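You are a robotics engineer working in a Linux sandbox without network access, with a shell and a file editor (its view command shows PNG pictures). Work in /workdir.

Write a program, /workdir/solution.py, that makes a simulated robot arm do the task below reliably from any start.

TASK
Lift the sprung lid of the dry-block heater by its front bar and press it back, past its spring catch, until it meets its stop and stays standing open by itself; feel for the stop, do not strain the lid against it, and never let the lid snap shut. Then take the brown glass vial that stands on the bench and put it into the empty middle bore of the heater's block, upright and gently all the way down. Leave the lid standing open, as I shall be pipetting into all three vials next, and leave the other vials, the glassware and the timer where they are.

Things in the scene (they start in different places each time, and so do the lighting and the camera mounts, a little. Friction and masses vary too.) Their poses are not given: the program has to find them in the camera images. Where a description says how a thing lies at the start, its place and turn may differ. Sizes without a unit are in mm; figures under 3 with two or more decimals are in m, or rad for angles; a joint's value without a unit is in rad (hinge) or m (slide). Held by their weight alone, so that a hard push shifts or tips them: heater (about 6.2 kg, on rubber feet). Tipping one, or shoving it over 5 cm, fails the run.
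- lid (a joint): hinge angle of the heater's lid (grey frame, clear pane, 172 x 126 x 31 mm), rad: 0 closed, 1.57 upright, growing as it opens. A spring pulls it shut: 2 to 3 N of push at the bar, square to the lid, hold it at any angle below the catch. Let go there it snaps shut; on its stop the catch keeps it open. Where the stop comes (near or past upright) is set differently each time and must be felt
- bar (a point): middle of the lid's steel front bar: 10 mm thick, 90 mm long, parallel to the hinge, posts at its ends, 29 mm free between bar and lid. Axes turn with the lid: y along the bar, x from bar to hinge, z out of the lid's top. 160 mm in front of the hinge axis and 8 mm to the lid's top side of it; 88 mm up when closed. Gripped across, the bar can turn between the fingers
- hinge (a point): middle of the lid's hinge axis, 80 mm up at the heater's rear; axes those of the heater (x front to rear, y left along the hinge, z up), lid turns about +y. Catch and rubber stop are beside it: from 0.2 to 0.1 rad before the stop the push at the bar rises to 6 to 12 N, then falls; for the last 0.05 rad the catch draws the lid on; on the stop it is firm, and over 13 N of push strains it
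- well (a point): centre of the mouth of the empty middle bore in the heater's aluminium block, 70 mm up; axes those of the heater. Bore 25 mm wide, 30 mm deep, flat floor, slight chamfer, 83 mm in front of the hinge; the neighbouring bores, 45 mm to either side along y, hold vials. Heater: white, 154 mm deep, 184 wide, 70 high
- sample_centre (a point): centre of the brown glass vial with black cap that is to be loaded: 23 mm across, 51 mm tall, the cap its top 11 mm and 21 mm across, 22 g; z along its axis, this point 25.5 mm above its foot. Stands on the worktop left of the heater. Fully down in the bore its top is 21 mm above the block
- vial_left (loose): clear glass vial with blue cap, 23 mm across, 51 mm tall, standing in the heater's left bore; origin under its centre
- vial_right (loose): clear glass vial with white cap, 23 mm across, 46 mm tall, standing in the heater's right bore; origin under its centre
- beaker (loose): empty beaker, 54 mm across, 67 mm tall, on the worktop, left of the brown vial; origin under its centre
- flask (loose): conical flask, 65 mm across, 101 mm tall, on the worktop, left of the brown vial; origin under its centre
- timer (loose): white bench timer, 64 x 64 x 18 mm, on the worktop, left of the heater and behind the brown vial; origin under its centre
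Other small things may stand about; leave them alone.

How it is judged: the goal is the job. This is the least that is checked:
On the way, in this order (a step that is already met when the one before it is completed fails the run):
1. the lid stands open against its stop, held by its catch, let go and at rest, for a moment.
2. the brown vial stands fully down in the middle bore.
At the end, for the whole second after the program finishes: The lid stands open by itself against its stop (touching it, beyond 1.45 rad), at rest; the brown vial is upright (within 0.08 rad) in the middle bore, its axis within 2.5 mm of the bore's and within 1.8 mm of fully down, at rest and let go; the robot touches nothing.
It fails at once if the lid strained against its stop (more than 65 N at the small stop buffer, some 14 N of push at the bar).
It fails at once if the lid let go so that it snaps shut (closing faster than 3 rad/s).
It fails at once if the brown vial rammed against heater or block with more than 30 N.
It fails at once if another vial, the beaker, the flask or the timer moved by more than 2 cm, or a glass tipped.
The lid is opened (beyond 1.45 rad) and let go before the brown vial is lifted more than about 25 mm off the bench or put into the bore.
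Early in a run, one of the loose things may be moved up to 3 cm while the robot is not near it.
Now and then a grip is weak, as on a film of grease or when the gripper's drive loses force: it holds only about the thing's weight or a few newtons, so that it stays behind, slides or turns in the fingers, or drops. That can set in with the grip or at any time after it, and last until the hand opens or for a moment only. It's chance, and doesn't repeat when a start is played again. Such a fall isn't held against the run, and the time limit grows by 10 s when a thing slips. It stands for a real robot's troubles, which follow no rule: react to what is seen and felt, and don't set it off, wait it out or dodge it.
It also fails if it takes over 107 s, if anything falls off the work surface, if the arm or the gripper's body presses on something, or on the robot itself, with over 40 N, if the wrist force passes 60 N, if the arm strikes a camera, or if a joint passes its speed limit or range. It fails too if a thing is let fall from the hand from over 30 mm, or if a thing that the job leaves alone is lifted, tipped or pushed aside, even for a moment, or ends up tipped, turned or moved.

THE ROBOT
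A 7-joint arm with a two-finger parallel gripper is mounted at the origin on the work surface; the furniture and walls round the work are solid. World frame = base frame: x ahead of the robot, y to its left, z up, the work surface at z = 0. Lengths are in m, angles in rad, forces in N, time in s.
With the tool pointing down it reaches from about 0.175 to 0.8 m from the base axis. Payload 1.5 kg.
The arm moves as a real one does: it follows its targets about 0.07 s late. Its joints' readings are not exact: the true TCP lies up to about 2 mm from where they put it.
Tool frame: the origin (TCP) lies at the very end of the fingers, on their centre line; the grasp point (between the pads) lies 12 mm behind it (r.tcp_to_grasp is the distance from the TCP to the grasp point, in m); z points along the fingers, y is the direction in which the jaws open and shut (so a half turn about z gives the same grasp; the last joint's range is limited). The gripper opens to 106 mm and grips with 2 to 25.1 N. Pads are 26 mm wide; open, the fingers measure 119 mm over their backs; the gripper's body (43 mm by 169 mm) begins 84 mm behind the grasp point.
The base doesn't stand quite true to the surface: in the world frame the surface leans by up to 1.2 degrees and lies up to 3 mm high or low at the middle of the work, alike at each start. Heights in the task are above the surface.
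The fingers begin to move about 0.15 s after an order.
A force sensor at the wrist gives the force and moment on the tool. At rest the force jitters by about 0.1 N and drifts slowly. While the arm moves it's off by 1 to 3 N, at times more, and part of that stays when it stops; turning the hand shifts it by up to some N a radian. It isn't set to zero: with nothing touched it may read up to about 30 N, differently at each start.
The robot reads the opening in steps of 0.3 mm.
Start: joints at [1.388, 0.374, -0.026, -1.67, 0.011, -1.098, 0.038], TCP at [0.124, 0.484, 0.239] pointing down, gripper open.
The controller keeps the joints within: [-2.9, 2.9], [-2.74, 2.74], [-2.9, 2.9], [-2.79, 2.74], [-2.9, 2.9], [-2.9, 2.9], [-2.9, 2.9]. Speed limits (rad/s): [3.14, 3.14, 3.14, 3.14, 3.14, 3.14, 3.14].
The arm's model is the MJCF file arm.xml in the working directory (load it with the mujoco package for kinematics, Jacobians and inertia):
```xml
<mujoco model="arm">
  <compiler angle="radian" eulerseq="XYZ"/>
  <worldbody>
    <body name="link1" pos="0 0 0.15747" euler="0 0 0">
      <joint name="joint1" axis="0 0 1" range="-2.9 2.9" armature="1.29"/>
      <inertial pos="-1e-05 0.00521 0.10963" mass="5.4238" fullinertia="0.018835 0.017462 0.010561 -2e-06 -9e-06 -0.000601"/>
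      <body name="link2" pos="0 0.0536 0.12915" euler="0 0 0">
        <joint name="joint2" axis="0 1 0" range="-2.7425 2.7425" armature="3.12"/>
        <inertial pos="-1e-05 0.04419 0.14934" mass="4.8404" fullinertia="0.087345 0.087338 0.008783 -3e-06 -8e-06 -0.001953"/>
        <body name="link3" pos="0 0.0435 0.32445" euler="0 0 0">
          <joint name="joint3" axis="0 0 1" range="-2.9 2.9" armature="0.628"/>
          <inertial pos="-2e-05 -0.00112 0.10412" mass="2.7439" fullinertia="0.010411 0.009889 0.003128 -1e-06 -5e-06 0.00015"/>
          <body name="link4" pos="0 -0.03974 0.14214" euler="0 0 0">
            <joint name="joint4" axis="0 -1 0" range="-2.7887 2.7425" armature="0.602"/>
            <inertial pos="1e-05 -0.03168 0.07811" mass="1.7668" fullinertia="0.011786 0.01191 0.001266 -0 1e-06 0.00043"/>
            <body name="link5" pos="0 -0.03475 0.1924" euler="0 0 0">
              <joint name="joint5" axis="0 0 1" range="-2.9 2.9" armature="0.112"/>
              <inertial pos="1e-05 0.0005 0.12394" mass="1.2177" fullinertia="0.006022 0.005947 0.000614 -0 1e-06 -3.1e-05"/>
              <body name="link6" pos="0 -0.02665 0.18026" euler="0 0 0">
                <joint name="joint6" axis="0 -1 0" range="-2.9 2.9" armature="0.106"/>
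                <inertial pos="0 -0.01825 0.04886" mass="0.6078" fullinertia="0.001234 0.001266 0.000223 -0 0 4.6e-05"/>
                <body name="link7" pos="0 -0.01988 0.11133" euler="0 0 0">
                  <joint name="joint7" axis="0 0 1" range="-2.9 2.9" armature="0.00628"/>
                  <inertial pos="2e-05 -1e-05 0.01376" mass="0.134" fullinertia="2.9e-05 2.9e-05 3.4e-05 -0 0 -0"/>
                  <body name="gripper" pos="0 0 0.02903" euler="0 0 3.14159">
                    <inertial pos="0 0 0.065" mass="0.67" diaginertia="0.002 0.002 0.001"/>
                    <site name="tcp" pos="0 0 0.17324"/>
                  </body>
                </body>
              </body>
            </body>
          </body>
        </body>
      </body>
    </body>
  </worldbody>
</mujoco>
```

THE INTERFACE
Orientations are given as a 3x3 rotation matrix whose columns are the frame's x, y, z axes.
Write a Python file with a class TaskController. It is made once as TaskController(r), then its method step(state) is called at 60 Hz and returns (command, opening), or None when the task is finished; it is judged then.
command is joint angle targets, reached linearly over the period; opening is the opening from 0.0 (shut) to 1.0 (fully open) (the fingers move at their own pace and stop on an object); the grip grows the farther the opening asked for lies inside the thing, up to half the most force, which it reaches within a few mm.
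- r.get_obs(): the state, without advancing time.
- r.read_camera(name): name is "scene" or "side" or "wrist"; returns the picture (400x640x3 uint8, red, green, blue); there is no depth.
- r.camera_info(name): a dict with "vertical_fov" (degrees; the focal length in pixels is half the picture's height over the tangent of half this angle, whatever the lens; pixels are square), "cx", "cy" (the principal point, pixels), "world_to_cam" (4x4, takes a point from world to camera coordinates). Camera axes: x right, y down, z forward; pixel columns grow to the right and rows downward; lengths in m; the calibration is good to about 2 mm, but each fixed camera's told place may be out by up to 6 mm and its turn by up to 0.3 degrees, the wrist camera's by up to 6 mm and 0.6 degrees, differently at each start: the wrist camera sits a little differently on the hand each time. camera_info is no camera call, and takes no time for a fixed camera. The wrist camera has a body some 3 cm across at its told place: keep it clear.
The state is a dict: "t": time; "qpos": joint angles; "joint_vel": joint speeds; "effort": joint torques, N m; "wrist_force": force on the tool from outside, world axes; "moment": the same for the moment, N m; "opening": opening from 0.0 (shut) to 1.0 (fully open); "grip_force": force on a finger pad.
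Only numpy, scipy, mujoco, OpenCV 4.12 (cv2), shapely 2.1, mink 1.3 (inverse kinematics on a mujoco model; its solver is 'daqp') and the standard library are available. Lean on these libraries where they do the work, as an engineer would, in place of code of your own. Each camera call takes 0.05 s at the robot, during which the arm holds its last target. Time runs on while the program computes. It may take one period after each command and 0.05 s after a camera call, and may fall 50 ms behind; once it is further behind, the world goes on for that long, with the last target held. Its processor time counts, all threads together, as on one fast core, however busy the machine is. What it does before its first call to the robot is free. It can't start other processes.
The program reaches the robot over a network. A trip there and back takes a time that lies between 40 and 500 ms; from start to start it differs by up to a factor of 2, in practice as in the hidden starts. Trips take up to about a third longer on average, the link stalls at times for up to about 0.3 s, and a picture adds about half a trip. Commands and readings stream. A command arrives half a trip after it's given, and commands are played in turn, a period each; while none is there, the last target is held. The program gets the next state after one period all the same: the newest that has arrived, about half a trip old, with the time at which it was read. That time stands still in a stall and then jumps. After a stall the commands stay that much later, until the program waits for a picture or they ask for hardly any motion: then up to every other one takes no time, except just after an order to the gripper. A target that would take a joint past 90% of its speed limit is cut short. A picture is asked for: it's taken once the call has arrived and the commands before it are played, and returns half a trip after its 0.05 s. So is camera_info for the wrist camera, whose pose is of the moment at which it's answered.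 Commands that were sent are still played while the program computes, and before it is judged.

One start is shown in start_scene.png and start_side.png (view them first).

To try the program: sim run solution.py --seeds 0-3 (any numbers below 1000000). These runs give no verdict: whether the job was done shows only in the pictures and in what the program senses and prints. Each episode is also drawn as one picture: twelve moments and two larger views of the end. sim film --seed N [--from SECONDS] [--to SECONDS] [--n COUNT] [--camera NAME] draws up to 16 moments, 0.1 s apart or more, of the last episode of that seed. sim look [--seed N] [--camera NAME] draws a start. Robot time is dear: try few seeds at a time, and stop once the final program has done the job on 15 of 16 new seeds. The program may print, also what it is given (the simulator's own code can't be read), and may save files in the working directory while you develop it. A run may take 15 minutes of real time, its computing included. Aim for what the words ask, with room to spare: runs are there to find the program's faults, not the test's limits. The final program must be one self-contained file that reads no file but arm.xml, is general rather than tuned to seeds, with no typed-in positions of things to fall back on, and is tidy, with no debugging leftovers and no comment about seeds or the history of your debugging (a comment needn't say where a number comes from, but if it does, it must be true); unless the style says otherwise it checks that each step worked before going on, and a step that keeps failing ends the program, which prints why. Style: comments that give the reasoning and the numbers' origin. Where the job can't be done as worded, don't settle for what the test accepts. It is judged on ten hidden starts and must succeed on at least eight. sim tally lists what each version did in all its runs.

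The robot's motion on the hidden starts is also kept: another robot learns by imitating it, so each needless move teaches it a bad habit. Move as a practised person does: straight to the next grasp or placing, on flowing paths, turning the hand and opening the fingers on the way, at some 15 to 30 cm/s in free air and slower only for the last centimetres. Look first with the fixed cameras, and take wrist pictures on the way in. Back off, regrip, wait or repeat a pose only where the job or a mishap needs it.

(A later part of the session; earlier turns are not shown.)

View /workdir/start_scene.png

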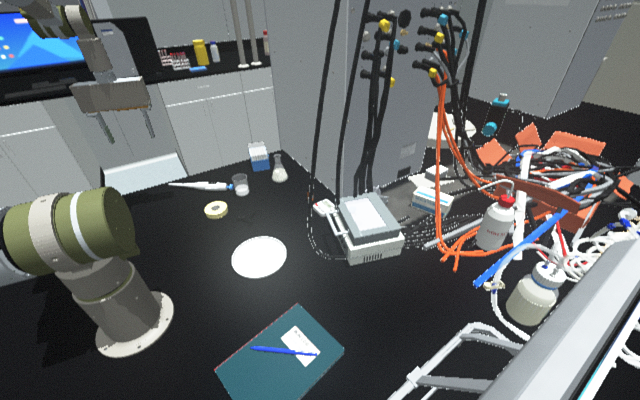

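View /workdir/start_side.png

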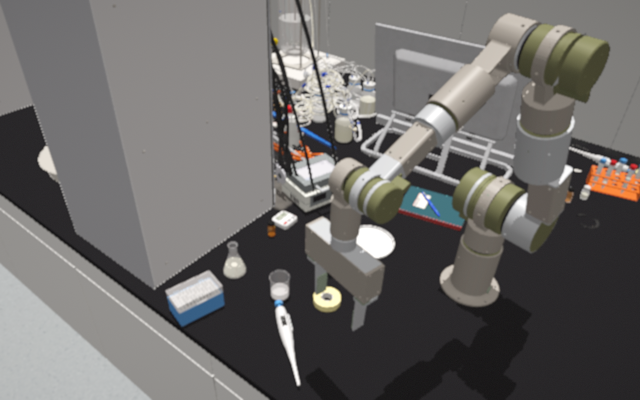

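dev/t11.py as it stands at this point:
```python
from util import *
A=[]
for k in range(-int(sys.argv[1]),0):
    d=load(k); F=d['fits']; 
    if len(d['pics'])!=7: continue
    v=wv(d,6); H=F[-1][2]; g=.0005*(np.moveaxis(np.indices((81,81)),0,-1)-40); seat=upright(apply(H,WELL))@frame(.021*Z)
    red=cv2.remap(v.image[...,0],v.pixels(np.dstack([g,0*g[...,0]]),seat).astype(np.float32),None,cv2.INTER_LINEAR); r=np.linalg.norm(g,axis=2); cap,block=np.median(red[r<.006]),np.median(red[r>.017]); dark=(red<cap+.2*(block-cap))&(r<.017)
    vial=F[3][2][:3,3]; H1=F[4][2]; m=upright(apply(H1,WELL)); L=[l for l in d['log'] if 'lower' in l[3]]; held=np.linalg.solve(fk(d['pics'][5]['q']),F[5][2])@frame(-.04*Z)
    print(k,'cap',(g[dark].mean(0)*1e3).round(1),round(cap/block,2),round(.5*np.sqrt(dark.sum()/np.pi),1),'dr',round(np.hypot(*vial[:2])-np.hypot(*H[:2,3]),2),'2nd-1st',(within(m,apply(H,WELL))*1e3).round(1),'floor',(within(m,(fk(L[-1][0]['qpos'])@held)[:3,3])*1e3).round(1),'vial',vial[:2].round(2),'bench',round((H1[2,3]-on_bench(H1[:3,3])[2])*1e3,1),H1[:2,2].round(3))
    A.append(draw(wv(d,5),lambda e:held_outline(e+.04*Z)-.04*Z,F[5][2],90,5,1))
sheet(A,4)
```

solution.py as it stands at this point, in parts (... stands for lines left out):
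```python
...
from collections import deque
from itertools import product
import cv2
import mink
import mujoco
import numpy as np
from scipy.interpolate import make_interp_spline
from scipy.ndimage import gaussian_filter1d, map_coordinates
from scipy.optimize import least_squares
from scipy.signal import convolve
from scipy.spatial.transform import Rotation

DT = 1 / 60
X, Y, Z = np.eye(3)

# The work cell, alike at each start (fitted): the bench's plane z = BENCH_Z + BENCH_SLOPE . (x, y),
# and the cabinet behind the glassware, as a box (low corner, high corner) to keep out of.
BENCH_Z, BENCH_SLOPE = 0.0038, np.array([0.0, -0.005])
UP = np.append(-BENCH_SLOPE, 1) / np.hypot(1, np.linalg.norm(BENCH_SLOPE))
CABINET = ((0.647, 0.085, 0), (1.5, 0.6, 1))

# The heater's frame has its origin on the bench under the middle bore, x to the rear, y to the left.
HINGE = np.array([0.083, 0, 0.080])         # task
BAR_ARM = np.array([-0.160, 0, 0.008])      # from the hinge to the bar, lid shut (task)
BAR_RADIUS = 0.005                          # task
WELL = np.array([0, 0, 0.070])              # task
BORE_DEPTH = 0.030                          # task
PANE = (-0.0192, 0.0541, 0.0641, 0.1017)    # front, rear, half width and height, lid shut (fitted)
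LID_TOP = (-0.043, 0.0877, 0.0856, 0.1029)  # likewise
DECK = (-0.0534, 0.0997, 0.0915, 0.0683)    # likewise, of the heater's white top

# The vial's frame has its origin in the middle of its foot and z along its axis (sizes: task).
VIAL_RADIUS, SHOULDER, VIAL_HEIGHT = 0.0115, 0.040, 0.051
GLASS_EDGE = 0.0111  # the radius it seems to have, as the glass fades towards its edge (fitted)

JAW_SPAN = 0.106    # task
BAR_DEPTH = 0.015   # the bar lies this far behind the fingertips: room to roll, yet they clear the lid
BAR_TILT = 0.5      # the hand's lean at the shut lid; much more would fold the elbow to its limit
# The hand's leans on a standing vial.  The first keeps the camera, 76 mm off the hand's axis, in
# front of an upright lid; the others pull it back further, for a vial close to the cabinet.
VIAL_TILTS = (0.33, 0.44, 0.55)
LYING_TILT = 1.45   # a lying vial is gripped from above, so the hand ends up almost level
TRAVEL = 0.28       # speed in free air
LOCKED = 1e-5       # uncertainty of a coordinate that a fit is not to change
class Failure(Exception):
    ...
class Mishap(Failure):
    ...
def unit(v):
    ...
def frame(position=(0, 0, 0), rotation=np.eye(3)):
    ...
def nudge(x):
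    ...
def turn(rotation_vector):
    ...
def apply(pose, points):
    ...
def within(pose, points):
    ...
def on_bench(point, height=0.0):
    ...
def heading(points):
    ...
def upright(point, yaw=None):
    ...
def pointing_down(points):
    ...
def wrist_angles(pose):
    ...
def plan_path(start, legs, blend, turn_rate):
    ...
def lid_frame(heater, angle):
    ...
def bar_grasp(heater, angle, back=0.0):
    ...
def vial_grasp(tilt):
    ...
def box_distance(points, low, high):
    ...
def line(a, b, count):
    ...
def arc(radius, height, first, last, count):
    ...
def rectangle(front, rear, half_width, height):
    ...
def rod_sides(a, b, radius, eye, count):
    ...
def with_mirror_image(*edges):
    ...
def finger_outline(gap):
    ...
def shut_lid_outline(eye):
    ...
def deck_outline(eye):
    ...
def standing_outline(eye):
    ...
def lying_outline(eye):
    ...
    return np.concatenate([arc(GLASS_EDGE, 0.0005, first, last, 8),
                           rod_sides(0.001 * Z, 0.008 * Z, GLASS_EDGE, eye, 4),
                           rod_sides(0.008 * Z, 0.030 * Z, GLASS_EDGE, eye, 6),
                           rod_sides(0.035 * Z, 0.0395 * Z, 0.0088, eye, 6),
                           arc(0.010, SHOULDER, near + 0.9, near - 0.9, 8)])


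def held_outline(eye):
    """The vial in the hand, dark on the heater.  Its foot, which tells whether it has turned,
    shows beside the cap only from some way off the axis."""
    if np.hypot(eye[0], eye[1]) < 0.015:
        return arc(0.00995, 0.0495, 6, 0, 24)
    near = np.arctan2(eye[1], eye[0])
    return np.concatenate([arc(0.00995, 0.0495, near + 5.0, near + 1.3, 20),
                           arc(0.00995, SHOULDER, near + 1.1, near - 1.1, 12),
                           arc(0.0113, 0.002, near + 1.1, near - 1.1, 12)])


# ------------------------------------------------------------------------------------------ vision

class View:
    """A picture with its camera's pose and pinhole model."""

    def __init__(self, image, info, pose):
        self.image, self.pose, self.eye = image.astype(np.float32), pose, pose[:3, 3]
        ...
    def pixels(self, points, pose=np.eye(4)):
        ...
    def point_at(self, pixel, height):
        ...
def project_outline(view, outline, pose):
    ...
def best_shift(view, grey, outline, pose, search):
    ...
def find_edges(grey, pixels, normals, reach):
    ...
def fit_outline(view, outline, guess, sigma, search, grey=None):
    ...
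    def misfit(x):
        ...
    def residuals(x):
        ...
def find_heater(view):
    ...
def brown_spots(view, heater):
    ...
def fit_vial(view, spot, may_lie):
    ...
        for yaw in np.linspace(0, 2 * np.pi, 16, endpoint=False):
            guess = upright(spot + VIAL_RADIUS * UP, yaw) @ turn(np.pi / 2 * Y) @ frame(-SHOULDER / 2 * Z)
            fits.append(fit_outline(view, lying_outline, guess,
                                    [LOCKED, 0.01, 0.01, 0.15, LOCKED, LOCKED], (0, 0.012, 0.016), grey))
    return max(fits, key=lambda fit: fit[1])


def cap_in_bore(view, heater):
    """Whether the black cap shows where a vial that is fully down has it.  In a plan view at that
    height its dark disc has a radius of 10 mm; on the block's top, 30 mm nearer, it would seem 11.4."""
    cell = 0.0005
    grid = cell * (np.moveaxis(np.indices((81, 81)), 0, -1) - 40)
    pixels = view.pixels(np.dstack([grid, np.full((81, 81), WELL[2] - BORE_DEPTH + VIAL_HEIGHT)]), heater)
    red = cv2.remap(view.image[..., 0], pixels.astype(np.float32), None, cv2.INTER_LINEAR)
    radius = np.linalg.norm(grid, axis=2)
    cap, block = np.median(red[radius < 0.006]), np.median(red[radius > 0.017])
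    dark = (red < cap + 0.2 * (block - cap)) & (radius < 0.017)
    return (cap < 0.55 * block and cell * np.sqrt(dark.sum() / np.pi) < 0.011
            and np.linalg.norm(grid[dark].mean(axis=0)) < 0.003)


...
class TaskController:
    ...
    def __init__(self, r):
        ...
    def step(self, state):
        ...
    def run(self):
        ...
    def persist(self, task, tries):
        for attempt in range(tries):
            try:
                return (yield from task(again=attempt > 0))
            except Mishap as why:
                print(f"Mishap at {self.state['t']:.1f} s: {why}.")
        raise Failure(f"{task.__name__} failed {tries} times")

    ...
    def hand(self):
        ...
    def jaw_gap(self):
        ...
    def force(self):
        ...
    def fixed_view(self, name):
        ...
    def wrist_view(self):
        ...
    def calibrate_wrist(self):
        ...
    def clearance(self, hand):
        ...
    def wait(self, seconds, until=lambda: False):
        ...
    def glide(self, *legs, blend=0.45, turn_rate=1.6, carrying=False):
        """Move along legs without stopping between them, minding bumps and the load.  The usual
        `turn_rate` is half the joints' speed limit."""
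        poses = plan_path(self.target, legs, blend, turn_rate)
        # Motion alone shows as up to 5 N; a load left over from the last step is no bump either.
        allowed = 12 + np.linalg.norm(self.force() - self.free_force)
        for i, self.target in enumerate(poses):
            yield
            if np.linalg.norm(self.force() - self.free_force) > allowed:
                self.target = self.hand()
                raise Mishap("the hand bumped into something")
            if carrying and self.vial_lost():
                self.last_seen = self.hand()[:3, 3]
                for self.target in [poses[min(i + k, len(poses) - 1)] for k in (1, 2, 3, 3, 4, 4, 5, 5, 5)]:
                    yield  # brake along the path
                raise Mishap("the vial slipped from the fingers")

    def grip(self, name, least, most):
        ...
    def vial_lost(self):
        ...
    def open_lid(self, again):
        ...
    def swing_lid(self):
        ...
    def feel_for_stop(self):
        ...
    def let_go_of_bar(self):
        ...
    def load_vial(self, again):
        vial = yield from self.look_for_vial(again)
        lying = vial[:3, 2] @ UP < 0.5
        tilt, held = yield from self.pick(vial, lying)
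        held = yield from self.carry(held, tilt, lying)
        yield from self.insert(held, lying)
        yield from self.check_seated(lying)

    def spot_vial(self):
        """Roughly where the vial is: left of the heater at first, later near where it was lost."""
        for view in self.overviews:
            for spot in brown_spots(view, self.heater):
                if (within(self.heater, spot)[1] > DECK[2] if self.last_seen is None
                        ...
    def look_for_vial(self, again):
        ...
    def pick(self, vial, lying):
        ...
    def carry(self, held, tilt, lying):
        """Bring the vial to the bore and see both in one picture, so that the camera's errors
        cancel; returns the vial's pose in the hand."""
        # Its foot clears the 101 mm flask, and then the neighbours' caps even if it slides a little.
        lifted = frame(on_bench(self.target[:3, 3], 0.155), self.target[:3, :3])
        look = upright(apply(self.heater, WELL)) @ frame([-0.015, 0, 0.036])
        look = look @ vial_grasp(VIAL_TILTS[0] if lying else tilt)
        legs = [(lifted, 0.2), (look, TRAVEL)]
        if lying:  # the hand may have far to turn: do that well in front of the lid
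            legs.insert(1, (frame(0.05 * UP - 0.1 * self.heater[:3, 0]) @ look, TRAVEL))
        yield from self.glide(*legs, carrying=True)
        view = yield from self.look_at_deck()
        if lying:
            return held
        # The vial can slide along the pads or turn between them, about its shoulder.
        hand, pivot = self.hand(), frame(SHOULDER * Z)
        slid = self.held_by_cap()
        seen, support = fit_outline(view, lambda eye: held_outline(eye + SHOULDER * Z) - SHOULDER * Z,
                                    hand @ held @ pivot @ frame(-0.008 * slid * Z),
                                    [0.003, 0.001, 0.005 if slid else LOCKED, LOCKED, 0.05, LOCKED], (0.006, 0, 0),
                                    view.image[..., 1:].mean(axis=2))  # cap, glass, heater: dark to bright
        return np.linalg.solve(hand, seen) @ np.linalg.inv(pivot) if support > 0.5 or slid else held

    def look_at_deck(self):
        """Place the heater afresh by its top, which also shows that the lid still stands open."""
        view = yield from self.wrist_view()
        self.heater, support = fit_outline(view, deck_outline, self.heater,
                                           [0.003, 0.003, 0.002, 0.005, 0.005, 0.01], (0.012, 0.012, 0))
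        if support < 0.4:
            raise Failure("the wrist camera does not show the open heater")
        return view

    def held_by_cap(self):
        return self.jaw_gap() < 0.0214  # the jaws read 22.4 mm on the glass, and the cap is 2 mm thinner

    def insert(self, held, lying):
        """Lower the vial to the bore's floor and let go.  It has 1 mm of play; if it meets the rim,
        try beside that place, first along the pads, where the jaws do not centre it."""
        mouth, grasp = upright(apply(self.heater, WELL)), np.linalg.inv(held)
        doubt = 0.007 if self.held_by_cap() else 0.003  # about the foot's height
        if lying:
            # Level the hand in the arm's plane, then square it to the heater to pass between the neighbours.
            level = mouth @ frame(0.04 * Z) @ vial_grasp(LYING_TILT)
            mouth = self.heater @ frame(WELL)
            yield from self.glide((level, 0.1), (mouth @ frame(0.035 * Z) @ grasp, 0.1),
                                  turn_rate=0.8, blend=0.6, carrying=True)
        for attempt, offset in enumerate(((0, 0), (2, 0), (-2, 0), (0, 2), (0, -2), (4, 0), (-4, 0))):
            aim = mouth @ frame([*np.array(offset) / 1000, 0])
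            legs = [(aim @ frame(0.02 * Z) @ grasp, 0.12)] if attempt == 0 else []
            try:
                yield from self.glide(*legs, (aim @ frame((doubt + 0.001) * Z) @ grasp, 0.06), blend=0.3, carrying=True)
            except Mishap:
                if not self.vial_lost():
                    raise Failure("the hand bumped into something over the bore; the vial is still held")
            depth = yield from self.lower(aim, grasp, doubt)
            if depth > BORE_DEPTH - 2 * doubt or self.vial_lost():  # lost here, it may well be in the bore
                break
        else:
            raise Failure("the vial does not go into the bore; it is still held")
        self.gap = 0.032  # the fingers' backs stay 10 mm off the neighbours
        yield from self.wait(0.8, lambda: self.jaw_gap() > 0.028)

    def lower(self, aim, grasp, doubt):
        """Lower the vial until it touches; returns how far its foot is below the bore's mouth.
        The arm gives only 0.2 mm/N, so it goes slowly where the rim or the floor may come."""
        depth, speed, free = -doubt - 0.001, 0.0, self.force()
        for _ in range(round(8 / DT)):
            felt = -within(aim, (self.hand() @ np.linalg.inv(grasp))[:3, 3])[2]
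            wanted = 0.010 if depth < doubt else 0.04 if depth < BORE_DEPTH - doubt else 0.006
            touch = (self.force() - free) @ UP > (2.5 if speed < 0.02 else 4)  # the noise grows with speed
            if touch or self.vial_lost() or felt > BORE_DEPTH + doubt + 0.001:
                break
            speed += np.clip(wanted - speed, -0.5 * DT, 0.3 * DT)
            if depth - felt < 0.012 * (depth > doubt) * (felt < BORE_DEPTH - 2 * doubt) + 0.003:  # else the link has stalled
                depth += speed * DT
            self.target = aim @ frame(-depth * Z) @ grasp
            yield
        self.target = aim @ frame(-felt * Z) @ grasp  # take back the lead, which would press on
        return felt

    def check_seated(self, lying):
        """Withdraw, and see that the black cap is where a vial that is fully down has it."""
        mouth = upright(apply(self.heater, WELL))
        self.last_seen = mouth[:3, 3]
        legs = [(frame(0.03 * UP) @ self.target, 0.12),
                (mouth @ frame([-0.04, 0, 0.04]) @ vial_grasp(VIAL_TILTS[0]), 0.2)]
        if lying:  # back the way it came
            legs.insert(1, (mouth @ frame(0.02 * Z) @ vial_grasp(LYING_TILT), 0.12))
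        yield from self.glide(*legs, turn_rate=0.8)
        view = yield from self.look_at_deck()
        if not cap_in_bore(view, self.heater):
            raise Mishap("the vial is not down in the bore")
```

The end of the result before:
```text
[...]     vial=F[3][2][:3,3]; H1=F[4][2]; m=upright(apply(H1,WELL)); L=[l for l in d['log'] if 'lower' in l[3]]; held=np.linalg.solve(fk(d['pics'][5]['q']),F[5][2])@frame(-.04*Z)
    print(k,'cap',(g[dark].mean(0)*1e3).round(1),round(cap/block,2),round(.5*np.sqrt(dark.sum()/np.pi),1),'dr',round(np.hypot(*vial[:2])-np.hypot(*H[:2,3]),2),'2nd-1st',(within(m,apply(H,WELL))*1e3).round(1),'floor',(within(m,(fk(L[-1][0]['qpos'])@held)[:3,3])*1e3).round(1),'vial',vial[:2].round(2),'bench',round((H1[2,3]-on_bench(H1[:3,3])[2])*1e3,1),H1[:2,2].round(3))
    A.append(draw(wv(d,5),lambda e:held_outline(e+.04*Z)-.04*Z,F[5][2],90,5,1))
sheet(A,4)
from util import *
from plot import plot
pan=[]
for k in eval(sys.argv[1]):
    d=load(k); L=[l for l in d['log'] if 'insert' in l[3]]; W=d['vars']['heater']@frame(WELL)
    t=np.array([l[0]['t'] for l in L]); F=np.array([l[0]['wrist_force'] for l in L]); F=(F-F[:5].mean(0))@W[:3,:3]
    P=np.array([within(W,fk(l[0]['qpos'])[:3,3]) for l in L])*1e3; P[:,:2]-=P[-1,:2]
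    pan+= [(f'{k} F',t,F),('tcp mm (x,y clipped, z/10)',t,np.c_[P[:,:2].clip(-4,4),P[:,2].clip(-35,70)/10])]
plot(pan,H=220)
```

```bash
cd /workdir/dev && export OMP_NUM_THREADS=1 OPENBLAS_NUM_THREADS=1 && cat util.py && python t11.py 16 && cat > t12.py <<'E'
from util import *
for k in list(range(-16,-12))+list(range(-8,0)):
    d=load(k); F=d['fits']
    if len(d['pics'])<6: continue
    v=wv(d,5); f=[x for x in F[2:] if x[0]=='<lambda>']
    if not f: continue
    g=f[0][1]; H1=[x for x in F if x[0]=='deck_outline'][0][2]
    ol=lambda e:held_outline(e+.04*Z)-.04*Z
    gr=v.image[...,1:].mean(axis=2)
    o=f'{k} eye {(within(g,v.eye)*1e3).round(0)} H {H1[:2,3].round(2)}'
    for sg in ([.003,.001,LOCKED,LOCKED,.05,LOCKED],[.003,.001,LOCKED,LOCKED,LOCKED,LOCKED],[.003,.001,.005,LOCKED,.05,LOCKED]):
        p,q=fit_outline(v,ol,g,sg,(.006,0,0),gr); e=np.linalg.solve(g,p)
        o+=f' | {(e[:3,3]*1e3).round(1)} {e[0,2]:.3f} q={q:.2f}'
    print(o)
E
python t12.py
```

```text
import sys,pickle,glob,time; sys.path.insert(0,'/workdir')
from solution import *
from kin import fk
np.set_printoptions(precision=4,suppress=True,linewidth=200)
RUNS=sorted(glob.glob('/workdir/data/run_*'))
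def load(i): return pickle.load(open(RUNS[i],'rb'))
def wv(d,i): return View(d['pics'][i]['img'],d['vars'].get('lens') or d['vars']['wrist_lens'],fk(d['pics'][i]['q'])@d['vars']['mount'])
def draw(v,outline,pose,size=50,s=8,gam=.7,centre=None):
    uv=v.pixels(outline(np.linalg.solve(pose,v.pose)[:3,3])[:,0],pose); c=uv.mean(0) if centre is None else centre; o=np.rint(c-size/2)
    im=cv2.getRectSubPix(v.image,(size,size),tuple(o+(size-1)/2)); im=cv2.resize((255*(im/255.)**gam).astype(np.uint8)[...,::-1],None,fx=s,fy=s,interpolation=cv2.INTER_CUBIC)
    for u in uv-o: cv2.circle(im,tuple(((u+.5)*s*16-8).astype(int)),24,(0,255,0),-1,shift=4)
    return im
def sheet(A,nc,out='/workdir/data/o.png'):
    A=list(A)
    while len(A)%nc: A.append(A[0]*0)
    cv2.imwrite(out,np.vstack([np.hstack(A[i:i+nc]) for i in range(0,len(A),nc)]))
-16 cap [-2.   0.1] 0.09 7.6 dr -0.07 2nd-1st [-0.4 -0.1 46.3] floor [  0.5  -0.  -32. ] vial [0.41 0.22] bench 0.8 [0.002 0.007]
-8 cap [ 0.4 -0.2] 0.26 10.0 dr -0.06 2nd-1st [-0.8 -0.1 -0.7] floor [  0.4   0.  -31.6] vial [0.45 0.27] bench 0.1 [0.002 0.002]
-7 cap [ 0.1 -0.2] 0.08 9.7 dr -0.17 2nd-1st [-0.9 -0.1 -0.8] floor [  0.8  -0.  -32.9] vial [0.34 0.27] bench 0.2 [0.002 0.006]
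-6 cap [0.8 0.4] 0.3 10.1 dr 0.04 2nd-1st [-0.1 -0.2 -0.3] floor [ -0.8   0.2 -28.1] vial [0.6  0.17] bench -0.2 [ 0.005 -0.001]
-5 cap [ 0.6 -0.3] 0.08 9.9 dr -0.15 2nd-1st [-0.7  0.2 -0.7] floor [  0.5   0.1 -31.5] vial [0.43 0.16] bench 0.1 [0.007 0.001]
-4 cap [ 0.4 -0.4] 0.34 10.1 dr -0.08 2nd-1st [-0.8  0.2 -0.7] floor [  0.5   0.  -30.8] vial [0.5  0.12] bench 0.1 [0.005 0.   ]
-3 cap [ 0.5 -0.1] 0.08 9.8 dr -0.08 2nd-1st [-0.8 -0.1 -0.7] floor [  0.5   0.  -32. ] vial [0.41 0.3 ] bench 0.1 [ 0.005 -0.001]
-2 cap [0.6 0.1] 0.09 9.9 dr -0.02 2nd-1st [-0.7 -0.3 -0.4] floor [  0.5   0.  -31.2] vial [0.46 0.23] bench 0.3 [0.003 0.002]
-1 cap [0.7 0.2] 0.32 9.9 dr 0.03 2nd-1st [-1.1 -0.3 -0.6] floor [  0.5   0.  -31.6] vial [0.44 0.3 ] bench 0.3 [ 0.003 -0.002]
-16 eye [ 29.  -0. 162.] H [ 0.49 -0.2 ] | [-0.   0.1  0. ] -0.000 q=0.89 | [-0.   0.1  0. ] -0.000 q=0.89 | [0.1 0.1 0.6] 0.002 q=0.86
-15 eye [ 27.  -1. 165.] H [ 0.52 -0.11] | [-1.  0.  0.] -0.009 q=0.91 | [-1.  0.  0.] -0.000 q=0.80 | [-0.9  0.   0.2] -0.008 q=0.91
-14 eye [ 24.  -1. 167.] H [ 0.5  -0.25] | [ 1.2  0.1 -0. ] 0.004 q=0.89 | [ 1.2  0.1 -0. ] 0.000 q=0.84 | [ 1.2  0.1 -0.6] 0.002 q=0.89
-13 eye [ 25.  -2. 170.] H [ 0.52 -0.26] | [0.9 0.1 0. ] -0.001 q=0.91 | [0.9 0.1 0. ] -0.000 q=0.91 | [1.1 0.  0.8] 0.001 q=0.91
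-8 eye [ 29.   0. 164.] H [ 0.56 -0.18] | [0.1 0.  0. ] -0.009 q=0.82 | [0.2 0.  0. ] -0.000 q=0.82 | [0.4 0.  1.7] -0.003 q=0.86
-7 eye [ 26.  -2. 162.] H [ 0.55 -0.24] | [-0.4  0.   0. ] -0.011 q=0.89 | [-0.4  0.1  0. ] -0.000 q=0.89 | [-0.2  0.   1.3] -0.007 q=0.89
-6 eye [ 13.  -0. 170.] H [ 0.58 -0.11] | [-0.5 -0.1  0. ] 0.018 q=0.58 | [-0.3 -0.1  0. ] 0.000 q=0.58 | [0.6 0.1 7.3] 0.025 q=0.71
-5 eye [ 31.  -2. 170.] H [ 0.58 -0.21] | [ 0.3  0.1 -0. ] -0.001 q=0.89 | [ 0.3  0.1 -0. ] -0.000 q=0.89 | [ 0.3  0.1 -0.4] -0.003 q=0.89
-4 eye [ 31.  -4. 165.] H [ 0.59 -0.11] | [0.1 0.1 0. ] -0.003 q=0.84 | [0.1 0.1 0. ] -0.000 q=0.84 | [0.2 0.  0.4] -0.001 q=0.84
-3 eye [ 25.  -3. 162.] H [ 0.52 -0.27] | [-0.6  0.1  0. ] -0.003 q=0.91 | [-0.6  0.   0. ] -0.000 q=0.91 | [-0.5  0.   1.1] 0.000 q=0.91
-2 eye [ 32.  -1. 164.] H [ 0.53 -0.1 ] | [-0.  0.  0.] -0.006 q=0.91 | [-0.  0.  0.] -0.000 q=0.89 | [0.  0.  0.2] -0.006 q=0.91
-1 eye [ 26.  -7. 163.] H [ 0.47 -0.18] | [0.2 0.1 0. ] -0.002 q=0.84 | [0.2 0.1 0. ] -0.000 q=0.82 | [ 0.6 -0.   2.3] 0.005 q=0.89
```

```bash
cd /workdir && cp solution.py dev/solution_v9.py && python - <<'E'
s=open('solution.py').read()
def rep(a,b):
    global s
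    assert s.count(a)==1,(s.count(a),a)
    s=s.replace(a,b)
rep("BENCH_Z, BENCH_SLOPE = 0.0038, np.array([0.0, -0.005])","BENCH_Z, BENCH_SLOPE = 0.0063, np.array([-0.004, -0.004])")
rep('''def held_outline(eye):
    """The vial in the hand, dark on the heater.  Its foot, which tells whether it has turned,
    shows beside the cap only from some way off the axis."""
    if np.hypot(eye[0], eye[1]) < 0.015:
        return arc(0.00995, 0.0495, 6, 0, 24)
    near = np.arctan2(eye[1], eye[0])
    return np.concatenate([arc(0.00995, 0.0495, near + 5.0, near + 1.3, 20),
                           arc(0.00995, SHOULDER, near + 1.1, near - 1.1, 12),
                           arc(0.0113, 0.002, near + 1.1, near - 1.1, 12)])
''','''def held_outline(eye):
    """The vial in the hand, dark on the heater (fitted): the cap's top and bottom, and the foot.
    The origin is at the shoulder, where the pads are, as that is what the vial would turn about."""
    near = np.arctan2(eye[1], eye[0])
    return np.concatenate([arc(CAP_EDGE, 0.0095, near + 5.0, near + 1.3, 20),
                           arc(CAP_EDGE, 0, near + 1.1, near - 1.1, 12),
                           arc(0.0113, 0.002 - SHOULDER, near + 1.1, near - 1.1, 12)])


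def cap_outline(eye):
    """The same from straight above, where the cap hides the rest."""
    return arc(CAP_EDGE, 0.0095, 6, 0, 24)
''')
rep('''GLASS_EDGE = 0.0111  # the radius it seems to have, as the glass fades towards its edge (fitted)
''','''GLASS_EDGE, CAP_EDGE = 0.0111, 0.00995  # the radii that glass and cap have in pictures (fitted)
''')
rep('''def cap_in_bore(view, heater):''','''def fit_held_vial(view, guess, by_cap):
    """The pose of the vial in the hand, which may have slid along the pads or turned between them."""
    grey = view.image[..., 1:].mean(axis=2)  # without red, the order from dark is cap, glass, heater
    shoulder = guess @ frame((SHOULDER - 0.008 * by_cap) * Z)  # it takes some 8 mm to slide onto the cap

    def fit(outline, slide, lean):
        return fit_outline(view, outline, shoulder, [0.003, 0.001, slide, LOCKED, lean, LOCKED], (0.006, 0, 0), grey)

    if np.linalg.norm(within(shoulder, view.eye)[:2]) < 0.015:
        seen, support = fit(cap_outline, LOCKED, LOCKED)
    else:
        seen, support = fit(held_outline, 0.005, 0.05)
        # The picture gives the height only to 2 mm; unless it shows a slide, the arm knows better.
        if not by_cap and within(shoulder, seen[:3, 3])[2] > -0.002:
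            seen, support = fit(held_outline, LOCKED, 0.05)
    return (seen if support > 0.5 else shoulder) @ frame(-SHOULDER * Z)


def cap_in_bore(view, heater):''')
rep('''        for i, self.target in enumerate(poses):
            yield
            if np.linalg.norm(self.force() - self.free_force) > allowed:
                self.target = self.hand()
                raise Mishap("the hand bumped into something")
            if carrying and self.vial_lost():
                self.last_seen = self.hand()[:3, 3]
                for self.target in [poses[min(i + k, len(poses) - 1)] for k in (1, 2, 3, 3, 4, 4, 5, 5, 5)]:
                    yield  # brake along the path
                raise Mishap("the vial slipped from the fingers")
''','''        for i, pose in enumerate(poses):
            self.target = pose
            yield
            if carrying and self.vial_lost():
                self.last_seen = self.hand()[:3, 3]
                for ahead in (1, 2, 3, 3, 4, 4, 5, 5, 5):  # brake along the path
                    self.target = poses[min(i + ahead, len(poses) - 1)]
                    yield
                raise Mishap("the vial slipped from the fingers")
            if np.linalg.norm(self.force() - self.free_force) > allowed:
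                self.target = self.hand()
                yield
                if carrying:  # another try would begin by dropping the vial
                    raise Failure("the hand bumped into something; the vial is still held")
                raise Mishap("the hand bumped into something")
''')
rep('''        yield from self.insert(held, lying)
        yield from self.check_seated(lying)
''','''        try:
            yield from self.insert(held, lying)
        except Mishap as why:
            self.report(why)  # lost over the bore, it may well have fallen in: look before trying again
        self.gap = 0.032  # the fingers' backs stay 10 mm off the neighbours
        yield from self.wait(0.8, lambda: self.jaw_gap() > 0.028)
        yield from self.check_seated(lying)
''')
rep('''                print(f"Mishap at {self.state['t']:.1f} s: {why}.")
        raise Failure(f"{task.__name__} failed {tries} times")
''','''                self.report(why)
        raise Failure(f"{task.__name__} failed {tries} times")

    def report(self, mishap):
        print(f"Mishap at {self.state['t']:.1f} s: {mishap}.")
''')
a=s.index("        if lying:\n            return held\n"); b=s.index("    def look_at_deck")
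s=s[:a]+'''        if lying:  # with the hand still leaning down, the vial's foot points at the camera's blind side
            return held
        hand = self.hand()
        return np.linalg.solve(hand, fit_held_vial(view, hand @ held, self.held_by_cap()))

'''+s[b:]
a=s.index("    def insert(self"); b=s.index("    def check_seated")
s=s[:a]+'''    def insert(self, held, lying):
        """Lower the vial to the bore's floor.  It has 1 mm of play; if it meets the rim, try beside
        that place, first along the pads, where the jaws do not centre it."""
        mouth, grasp = upright(apply(self.heater, WELL)), np.linalg.inv(held)
        doubt = 0.007 if self.held_by_cap() else 0.003  # about the foot's height
        if lying:
            # Level the hand in the arm's plane, then square it to the heater to pass between the neighbours.
            level = mouth @ frame(0.04 * Z) @ vial_grasp(LYING_TILT)
            mouth = self.heater @ frame(WELL)
            yield from self.glide((level, 0.1), (mouth @ frame(0.035 * Z) @ grasp, 0.1),
                                  turn_rate=0.8, blend=0.6, carrying=True)
        approach = [(mouth @ frame(0.02 * Z) @ grasp, 0.12)]
        for offset in 0.002 * np.array([0 * X, -X, X, Y, -Y, -2 * X, 2 * X]):
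            aim = mouth @ frame(offset)
            above = aim @ frame((doubt + 0.001) * Z) @ grasp
            yield from self.glide(*approach, (above, 0.06), blend=0.3, carrying=True)
            if (yield from self.lower(aim, grasp, doubt)) > BORE_DEPTH - 2 * doubt:
                return
            approach = []
        raise Failure("the vial does not go into the bore; it is still held")

    def lower(self, aim, grasp, doubt):
        """Lower the vial until it touches; returns how far its foot is below the bore's mouth.
        The arm gives only 0.2 mm/N, so it goes slowly where the rim or the floor may come."""
        depth, speed, untouched = -doubt - 0.001, 0.0, self.force()
        near_floor = BORE_DEPTH - doubt
        for _ in range(round(8 / DT)):
            if self.vial_lost():
                raise Mishap("the vial slipped from the fingers")
            felt = -within(aim, (self.hand() @ np.linalg.inv(grasp))[:3, 3])[2]
            # 4 N is above the noise of motion and lets the chamfer guide the vial; the floor needs less.
            touch = (self.force() - untouched) @ UP > (2.5 if felt > near_floor else 4)
            if touch or felt > BORE_DEPTH + doubt + 0.001:
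                break
            wanted = 0.012 if felt < doubt else 0.04 if depth < near_floor else 0.006
            speed += np.clip(wanted - speed, -0.5 * DT, 0.3 * DT)
            # Should the link stall, the target runs at most 3 mm (15 N) past where the way is known to be free.
            known_free = felt if felt < doubt else max(felt, near_floor)
            depth = min(depth + speed * DT, known_free + 0.003)
            self.target = aim @ frame(-depth * Z) @ grasp
            yield
        self.target = aim @ frame(-felt * Z) @ grasp  # take back the lead, which would press on
        return felt

'''+s[b:]
open('solution.py','w').write(s)
E
cat dev/mock.py; awk 'length>118' solution.py
```

```text
"""Kinematic mock: perfect tracking and perception; checks paths, joint speeds and clearances."""
from util import *
import solution as S, os; os.chdir('/workdir')
D=load(5); MOUNT=D['vars']['mount']; Q0=D['pics'][0]['q']; f_spots=S.brown_spots; f_heater=S.find_heater
def layouts():
    L=pickle.load(open('/workdir/data/looks.pkl','rb')); V=lambda im,info: View(im,info,np.linalg.inv(info['world_to_cam'])); out=[]
    for s in range(3,45):
        H=f_heater(V(*L[s,'scene'])); sp=[p for c in('scene','side') for p in [x for x in f_spots(V(*L[s,c]),H) if within(H,x)[1]>.09][:1]]
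        out.append((s,H,on_bench(np.mean(sp,0)+[.008,0,0])))
    out.append((1,upright(on_bench(np.array([.53,-.107])),.02),on_bench(np.array([.618,.186]))))
    return out
class R:
    def get_obs(s): return s.st
def run(H,vp,stop,lie=None):
    r=R(); r.st=dict(t=0,qpos=Q0.copy(),joint_vel=np.zeros(7),wrist_force=np.zeros(3),opening=1.,grip_force=0.)
    vial=upright(vp) if lie is None else upright(vp+.0115*UP,lie)@turn(np.pi/2*Y)@frame(-.02*Z)
    S.find_heater=lambda v:H; S.brown_spots=lambda v,h:[vp]; S.fit_vial=lambda *a,**k:(vial,1); S.fit_outline=lambda v,o,g,*a,**k:(g,1); S.cap_in_bore=lambda *a:True
    class V: image=np.zeros((2,2,3))
    class C(S.TaskController):
        def fixed_view(s,n): return V
        def calibrate_wrist(s): s.mount=MOUNT
        def wrist_view(s): yield from s.wait(.3); return V
    c=C(r); log=[]; st=r.st
    while True:
        out=c.step(st)
        if out is None: break
        g,names=c.job,[]
        while g is not None: names.append(g.gi_code.co_name); g=g.gi_yieldfrom
        nm='/'.join(names[3:5]); T=fk(out[0]); lid='open_lid' in names; w=max(out[1]*.106,.0095 if lid else .0224); gf=12.5 if out[1]==0 else 0; F=np.zeros(3)
        if 'feel_for_stop' in names:
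            p=np.interp(c.lid_angle-stop,[-.2,-.1,-.05,0,.1],[2.5,9,0,0,15]); gf=p/2; F=-p*lid_frame(H,c.lid_angle)[:3,2]
        log.append((out[0],np.linalg.norm(T[:3,3]-c.target[:3,3]),c.clearance(T),nm,T))
        st=dict(t=len(log)/60,qpos=out[0],joint_vel=np.zeros(7),wrist_force=F,opening=w/.106,grip_force=gf); r.st=st
    Q=np.array([l[0] for l in log]); v=abs(np.diff(Q,axis=0)).max(1)*60; a=abs(np.diff(Q,2,axis=0)).max(1)*3600; e=np.array([l[1] for l in log]); cl=np.array([l[2] for l in log])
    return f'T={len(log)/60:.1f} v={v.max():.1f}({log[v.argmax()][3]}) a={a.max():.0f}({log[a.argmax()][3]}) err={e.max()*1e3:.1f} clear={cl.min()*1e3:.0f}({log[cl.argmin()][3]}) q4={Q[:,3].min():.2f} q3={abs(Q[:,2]).max():.2f} q5={abs(Q[:,4]).max():.2f} q7={abs(Q[:,6]).max():.2f}'
if __name__=='__main__':
    import io,contextlib
    Ls=layouts()
    for i,(s,H,vp) in enumerate(Ls):
        lie=None if sys.argv[1]=='up' else i*2.4
        b=io.StringIO()
        with contextlib.redirect_stdout(b): o=run(H,vp,[1.47,2.0,1.7][i%3],lie)
        print(s,within(H,vp)[:2].round(2),'' if lie is None else round(lie%6.283,1),o,b.getvalue().strip().replace('Done: the lid stands open and the vial is in the middle bore.',''))
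```

```bash
cd /workdir && python - <<'E'
s=open('solution.py').read()
s=s.replace("        if lying:  # with the hand still leaning down, the vial's foot points at the camera's blind side\n","        if lying:  # then it sticks out across the fingers, and the outline does not apply\n")
open('solution.py','w').write(s)
E
cd dev && export OMP_NUM_THREADS=1 OPENBLAS_NUM_THREADS=1 && sed -i 's/S.cap_in_bore=lambda \*a:True/S.cap_in_bore=lambda *a:True; S.fit_held_vial=lambda v,g,c:g/' mock.py && (python mock.py up > ../data/mu.txt & python mock.py lie > ../data/ml.txt; wait); cut -c1-200 ../data/mu.txt | tail -12; cut -c1-220 ../data/ml.txt; cat > t13.py <<'E'
from util import *
for k in range(-8,0):
    d=load(k); F=d['fits']; v=wv(d,5); g=[x for x in F[2:] if x[0]=='<lambda>'][0][1]@frame(-.04*Z)
    o=''
    for dz,cap in ((0,0),(.004,0),(.008,1),(.006,1),(.012,1)):
        p=fit_held_vial(v,g@frame(dz*Z),cap); e=np.linalg.solve(g,p); o+=f' | {(e[:3,3]*1e3).round(1)}'
    print(k,o)
E
python t13.py
```

```text
34 [-0.17  0.43]  T=21.6 v=1.1(look_for_vial/glide) a=7(look_for_vial/glide) err=0.1 clear=63(grip/wait) q4=-2.43 q3=0.13 q5=0.04 q7=1.76 
35 [0.09 0.35]  T=20.3 v=1.3(look_for_vial/glide) a=6(look_for_vial/glide) err=0.1 clear=47(insert/lower) q4=-2.42 q3=0.14 q5=0.04 q7=2.16 
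36 [-0.24  0.26]  T=18.9 v=1.1(swing_lid) a=5(look_for_vial/glide) err=0.1 clear=17(insert/lower) q4=-2.44 q3=0.11 q5=0.03 q7=1.47 
37 [-0.1   0.35]  T=21.0 v=1.1(swing_lid) a=6(look_for_vial/glide) err=0.1 clear=62(grip/wait) q4=-2.49 q3=0.15 q5=0.04 q7=1.79 
38 [-0.09  0.32]  T=19.4 v=1.1(look_for_vial/glide) a=6(look_for_vial/glide) err=0.1 clear=53(insert/lower) q4=-2.50 q3=0.14 q5=0.03 q7=1.61 
39 [-0.15  0.3 ]  T=18.4 v=1.1(swing_lid) a=5(look_for_vial/glide) err=0.1 clear=18(insert/lower) q4=-2.45 q3=0.12 q5=0.03 q7=1.40 
40 [-0.2   0.31]  T=21.2 v=1.1(look_for_vial/glide) a=7(look_for_vial/glide) err=0.1 clear=65(grip/wait) q4=-2.48 q3=0.14 q5=0.04 q7=1.59 
41 [0.08 0.31]  T=19.4 v=1.2(look_for_vial/glide) a=6(look_for_vial/glide) err=0.1 clear=27(pick/grip) q4=-2.48 q3=0.14 q5=0.04 q7=1.77 
42 [-0.03  0.56]  T=20.4 v=1.1(swing_lid) a=5(look_for_vial/glide) err=0.1 clear=19(insert/lower) q4=-2.45 q3=0.14 q5=0.04 q7=1.90 
43 [-0.01  0.46]  T=21.9 v=1.1(look_for_vial/glide) a=7(look_for_vial/glide) err=0.1 clear=58(grip/wait) q4=-2.45 q3=0.14 q5=0.04 q7=2.01 
44 [0.03 0.36]  T=20.1 v=1.3(look_for_vial/glide) a=8(look_for_vial/glide) err=0.1 clear=41(pick/grip) q4=-2.34 q3=0.11 q5=0.05 q7=1.97 
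1 [0.09 0.29]  T=18.4 v=1.4(check_seated/glide) a=6(check_seated/glide) err=0.1 clear=19(pick/glide) q4=-2.40 q3=0.12 q5=0.06 q7=1.75 
3 [-0.06  0.27] 0.0 T=22.3 v=2.0(check_seated/glide) a=10(pick/glide) err=0.1 clear=10(carry/glide) q4=-2.63 q3=0.12 q5=0.05 q7=1.58 
4 [-0.26  0.38] 2.4 T=26.6 v=1.8(check_seated/glide) a=8(look_for_vial/glide) err=0.1 clear=38(insert/lower) q4=-2.50 q3=0.23 q5=0.26 q7=1.75 
5 [-0.06  0.27] 4.8 T=24.1 v=1.9(check_seated/glide) a=8(pick/glide) err=0.1 clear=38(insert/lower) q4=-2.56 q3=0.13 q5=0.23 q7=1.68 
6 [-0.21  0.39] 0.9 T=23.5 v=2.0(check_seated/glide) a=9(pick/glide) err=0.1 clear=38(insert/lower) q4=-2.63 q3=0.14 q5=0.19 q7=1.66 
7 [-0.26  0.34] 3.3 T=27.4 v=2.2(look_for_vial/glide) a=22(look_for_vial/glide) err=0.1 clear=38(insert/lower) q4=-2.38 q3=0.19 q5=0.20 q7=2.73 
8 [-0.13  0.35] 5.7 T=24.1 v=1.7(check_seated/glide) a=8(look_for_vial/glide) err=0.1 clear=37(pick/glide) q4=-2.41 q3=0.10 q5=0.18 q7=1.66 
9 [-0.11  0.34] 1.8 T=23.5 v=1.9(check_seated/glide) a=7(pick/glide) err=0.1 clear=38(wait) q4=-2.53 q3=0.20 q5=0.33 q7=1.73 
10 [-0.31  0.31] 4.2 T=27.0 v=1.7(look_for_vial/glide) a=13(look_for_vial/glide) err=0.1 clear=38(wait) q4=-2.38 q3=0.11 q5=0.33 q7=2.53 
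11 [-0.26  0.26] 0.4 T=24.1 v=1.7(check_seated/glide) a=9(pick/glide) err=0.1 clear=38(wait) q4=-2.40 q3=0.11 q5=0.24 q7=1.46 
12 [-0.36  0.41] 2.8 T=25.1 v=1.7(check_seated/glide) a=7(pick/glide) err=0.1 clear=38(insert/lower) q4=-2.45 q3=0.23 q5=0.26 q7=1.85 
13 [-0.24  0.43] 5.2 T=26.3 v=1.8(check_seated/glide) a=9(look_for_vial/glide) err=0.1 clear=38(insert/lower) q4=-2.48 q3=0.11 q5=0.18 q7=1.59 
14 [-0.    0.29] 1.3 T=11.3 v=1.3(look_for_vial/glide) a=8(look_for_vial/glide) err=0.1 clear=63(look_for_vial/glide) q4=-2.33 q3=0.11 q5=0.06 q7=1.69 Stopped: there is no room for the hand where the vial is.
15 [-0.24  0.42] 3.7 T=25.1 v=2.1(check_seated/glide) a=8(carry/glide) err=0.1 clear=38(wait) q4=-2.69 q3=0.23 q5=0.25 q7=2.74 
16 [-0.15  0.22] 6.1 T=24.3 v=1.7(check_seated/glide) a=10(look_for_vial/glide) err=0.1 clear=6(pick/grip) q4=-2.44 q3=0.11 q5=0.28 q7=1.45 
17 [-0.27  0.55] 2.2 T=26.4 v=1.8(check_seated/glide) a=7(look_for_vial/glide) err=0.1 clear=38(wait) q4=-2.48 q3=0.19 q5=0.35 q7=1.74 
18 [-0.18  0.25] 4.6 T=23.9 v=2.0(check_seated/glide) a=8(check_seated/glide) err=0.1 clear=38(wait) q4=-2.61 q3=0.19 q5=0.56 q7=2.00 
19 [-0.2   0.25] 0.7 T=25.0 v=1.8(check_seated/glide) a=10(pick/glide) err=0.1 clear=26(look_for_vial/glide) q4=-2.48 q3=0.16 q5=0.60 q7=1.31 
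20 [-0.09  0.34] 3.1 T=25.3 v=2.0(check_seated/glide) a=7(pick/glide) err=0.1 clear=38(insert/lower) q4=-2.59 q3=0.21 q5=0.20 q7=2.58 
21 [-0.18  0.44] 5.5 T=24.1 v=1.9(check_seated/glide) a=8(pick/glide) err=0.1 clear=38(insert/lower) q4=-2.57 q3=0.13 q5=0.14 q7=1.62 
22 [-0.1   0.36] 1.6 T=26.1 v=1.8(check_seated/glide) a=10(look_for_vial/glide) err=0.1 clear=38(wait) q4=-2.45 q3=0.22 q5=0.49 q7=1.82 
23 [-0.16  0.32] 4.0 T=25.6 v=1.9(check_seated/glide) a=8(pick/glide) err=0.1 clear=38(wait) q4=-2.57 q3=0.17 q5=0.52 q7=2.69 
24 [-0.12  0.32] 0.1 T=23.1 v=1.7(check_seated/glide) a=10(pick/glide) err=0.1 clear=8(carry/glide) q4=-2.44 q3=0.11 q5=0.22 q7=1.68 
25 [-0.27  0.48] 2.5 T=27.0 v=1.8(check_seated/glide) a=9(look_for_vial/glide) err=0.1 clear=38(insert/lower) q4=-2.48 q3=0.21 q5=0.24 q7=1.65 
26 [-0.21  0.3 ] 4.9 T=24.6 v=1.7(check_seated/glide) a=8(look_for_vial/glide) err=0.1 clear=38(wait) q4=-2.48 q3=0.12 q5=0.27 q7=1.71 
27 [0.02 0.24] 1.1 T=22.5 v=2.2(check_seated/glide) a=7(pick/glide) err=0.1 clear=24(carry/glide) q4=-2.71 q3=0.19 q5=0.19 q7=1.65 
28 [-0.2  0.6] 3.5 T=28.1 v=2.0(check_seated/glide) a=8(pick/glide) err=0.1 clear=38(insert/lower) q4=-2.60 q3=0.21 q5=0.16 q7=2.76 
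29 [-0.21  0.39] 5.9 T=24.7 v=1.8(check_seated/glide) a=8(pick/glide) err=0.1 clear=38(insert/lower) q4=-2.50 q3=0.12 q5=0.22 q7=1.68 
30 [-0.19  0.31] 2.0 T=23.6 v=1.7(check_seated/glide) a=7(pick/glide) err=0.1 clear=38(insert/lower) q4=-2.42 q3=0.20 q5=0.24 q7=1.66 
31 [-0.15  0.51] 4.4 T=27.1 v=1.8(check_seated/glide) a=8(look_for_vial/glide) err=0.1 clear=38(insert/lower) q4=-2.51 q3=0.11 q5=0.16 q7=2.48 
32 [-0.27  0.32] 0.5 T=24.2 v=1.7(check_seated/glide) a=9(pick/glide) err=0.1 clear=38(insert/lower) q4=-2.43 q3=0.11 q5=0.15 q7=1.50 
33 [-0.12  0.28] 2.9 T=24.1 v=1.9(check_seated/glide) a=7(pick/glide) err=0.1 clear=38(wait) q4=-2.55 q3=0.22 q5=0.35 q7=2.37 
34 [-0.17  0.43] 5.3 T=26.2 v=2.0(check_seated/glide) a=8(pick/glide) err=0.1 clear=38(wait) q4=-2.63 q3=0.26 q5=0.41 q7=1.76 
35 [0.09 0.35] 1.4 T=26.0 v=2.0(check_seated/glide) a=7(pick/glide) err=0.1 clear=17(carry/glide) q4=-2.59 q3=0.77 q5=1.09 q7=2.16 
36 [-0.24  0.26] 3.8 T=24.8 v=1.8(check_seated/glide) a=8(pick/glide) err=0.1 clear=38(wait) q4=-2.48 q3=0.11 q5=0.21 q7=2.73 
37 [-0.1   0.35] 6.2 T=25.2 v=2.2(check_seated/glide) a=9(pick/glide) err=0.1 clear=38(wait) q4=-2.71 q3=0.39 q5=0.52 q7=1.79 
38 [-0.09  0.32] 2.3 T=24.1 v=2.2(check_seated/glide) a=7(pick/glide) err=0.1 clear=38(insert/lower) q4=-2.71 q3=0.25 q5=0.25 q7=1.62 
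39 [-0.15  0.3 ] 4.7 T=23.6 v=2.1(check_seated/glide) a=8(pick/glide) err=0.1 clear=38(wait) q4=-2.66 q3=0.18 q5=0.42 q7=1.94 
40 [-0.2   0.31] 0.8 T=25.2 v=2.0(check_seated/glide) a=9(pick/glide) err=0.1 clear=38(insert/lower) q4=-2.62 q3=0.15 q5=0.13 q7=1.59 
41 [0.08 0.31] 3.2 T=25.4 v=2.2(check_seated/glide) a=7(pick/glide) err=0.1 clear=38(wait) q4=-2.70 q3=0.33 q5=0.45 q7=2.75 
42 [-0.03  0.56] 5.6 T=25.3 v=2.1(check_seated/glide) a=8(pick/glide) err=0.1 clear=38(wait) q4=-2.64 q3=0.51 q5=0.71 q7=1.90 
43 [-0.01  0.46] 1.8 T=27.1 v=2.1(check_seated/glide) a=7(check_seated/glide) err=0.1 clear=38(wait) q4=-2.64 q3=0.65 q5=0.90 q7=2.01 
44 [0.03 0.36] 4.2 T=26.1 v=1.8(check_seated/glide) a=8(carry/glide) err=0.1 clear=25(pick/glide) q4=-2.46 q3=0.39 q5=0.75 q7=2.28 
1 [0.09 0.29] 0.3 T=10.3 v=1.4(look_for_vial/glide) a=6(look_for_vial/glide) err=0.1 clear=63(grip/wait) q4=-2.40 q3=0.12 q5=0.06 q7=1.75 Stopped: there is no room for the hand where the vial is.
-8  | [0.5 0.  0. ] | [0.6 0.  1.8] | [0.6 0.  1.7] | [0.6 0.  1.7] | [0.6 0.  1.8]
-7  | [0. 0. 0.] | [0.1 0.  1.4] | [0.1 0.  1.3] | [0.1 0.  1.2] | [0.1 0.  1.4]
-6  | [-0.3 -0.1  0. ] | [1.1 0.2 4. ] | [-0.3 -0.1  0. ] | [-0.7 -0.1 -2. ] | [1.1 0.2 4. ]
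-5  | [ 0.4  0.1 -0. ] | [ 0.4  0.1 -0.3] | [ 0.4  0.1 -0.4] | [ 0.4  0.1 -0.5] | [ 0.4  0.1 -0.3]
-4  | [0.2 0.1 0. ] | [0.2 0.  0.5] | [0.2 0.  0.4] | [0.2 0.  0.3] | [0.2 0.  0.5]
-3  | [-0.5  0.1  0. ] | [-0.5  0.   1.1] | [-0.5  0.   1.1] | [-0.5  0.   1. ] | [-0.5  0.   1.1]
-2  | [0.2 0.  0. ] | [0.3 0.  0.2] | [0.3 0.  0.2] | [0.3 0.  0.1] | [0.3 0.  0.2]
-1  | [0.3 0.1 0. ] | [ 0.5 -0.   4. ] | [ 0.4 -0.   2.3] | [ 0.4 -0.   2.2] | [ 0.4 -0.   2.5]
```

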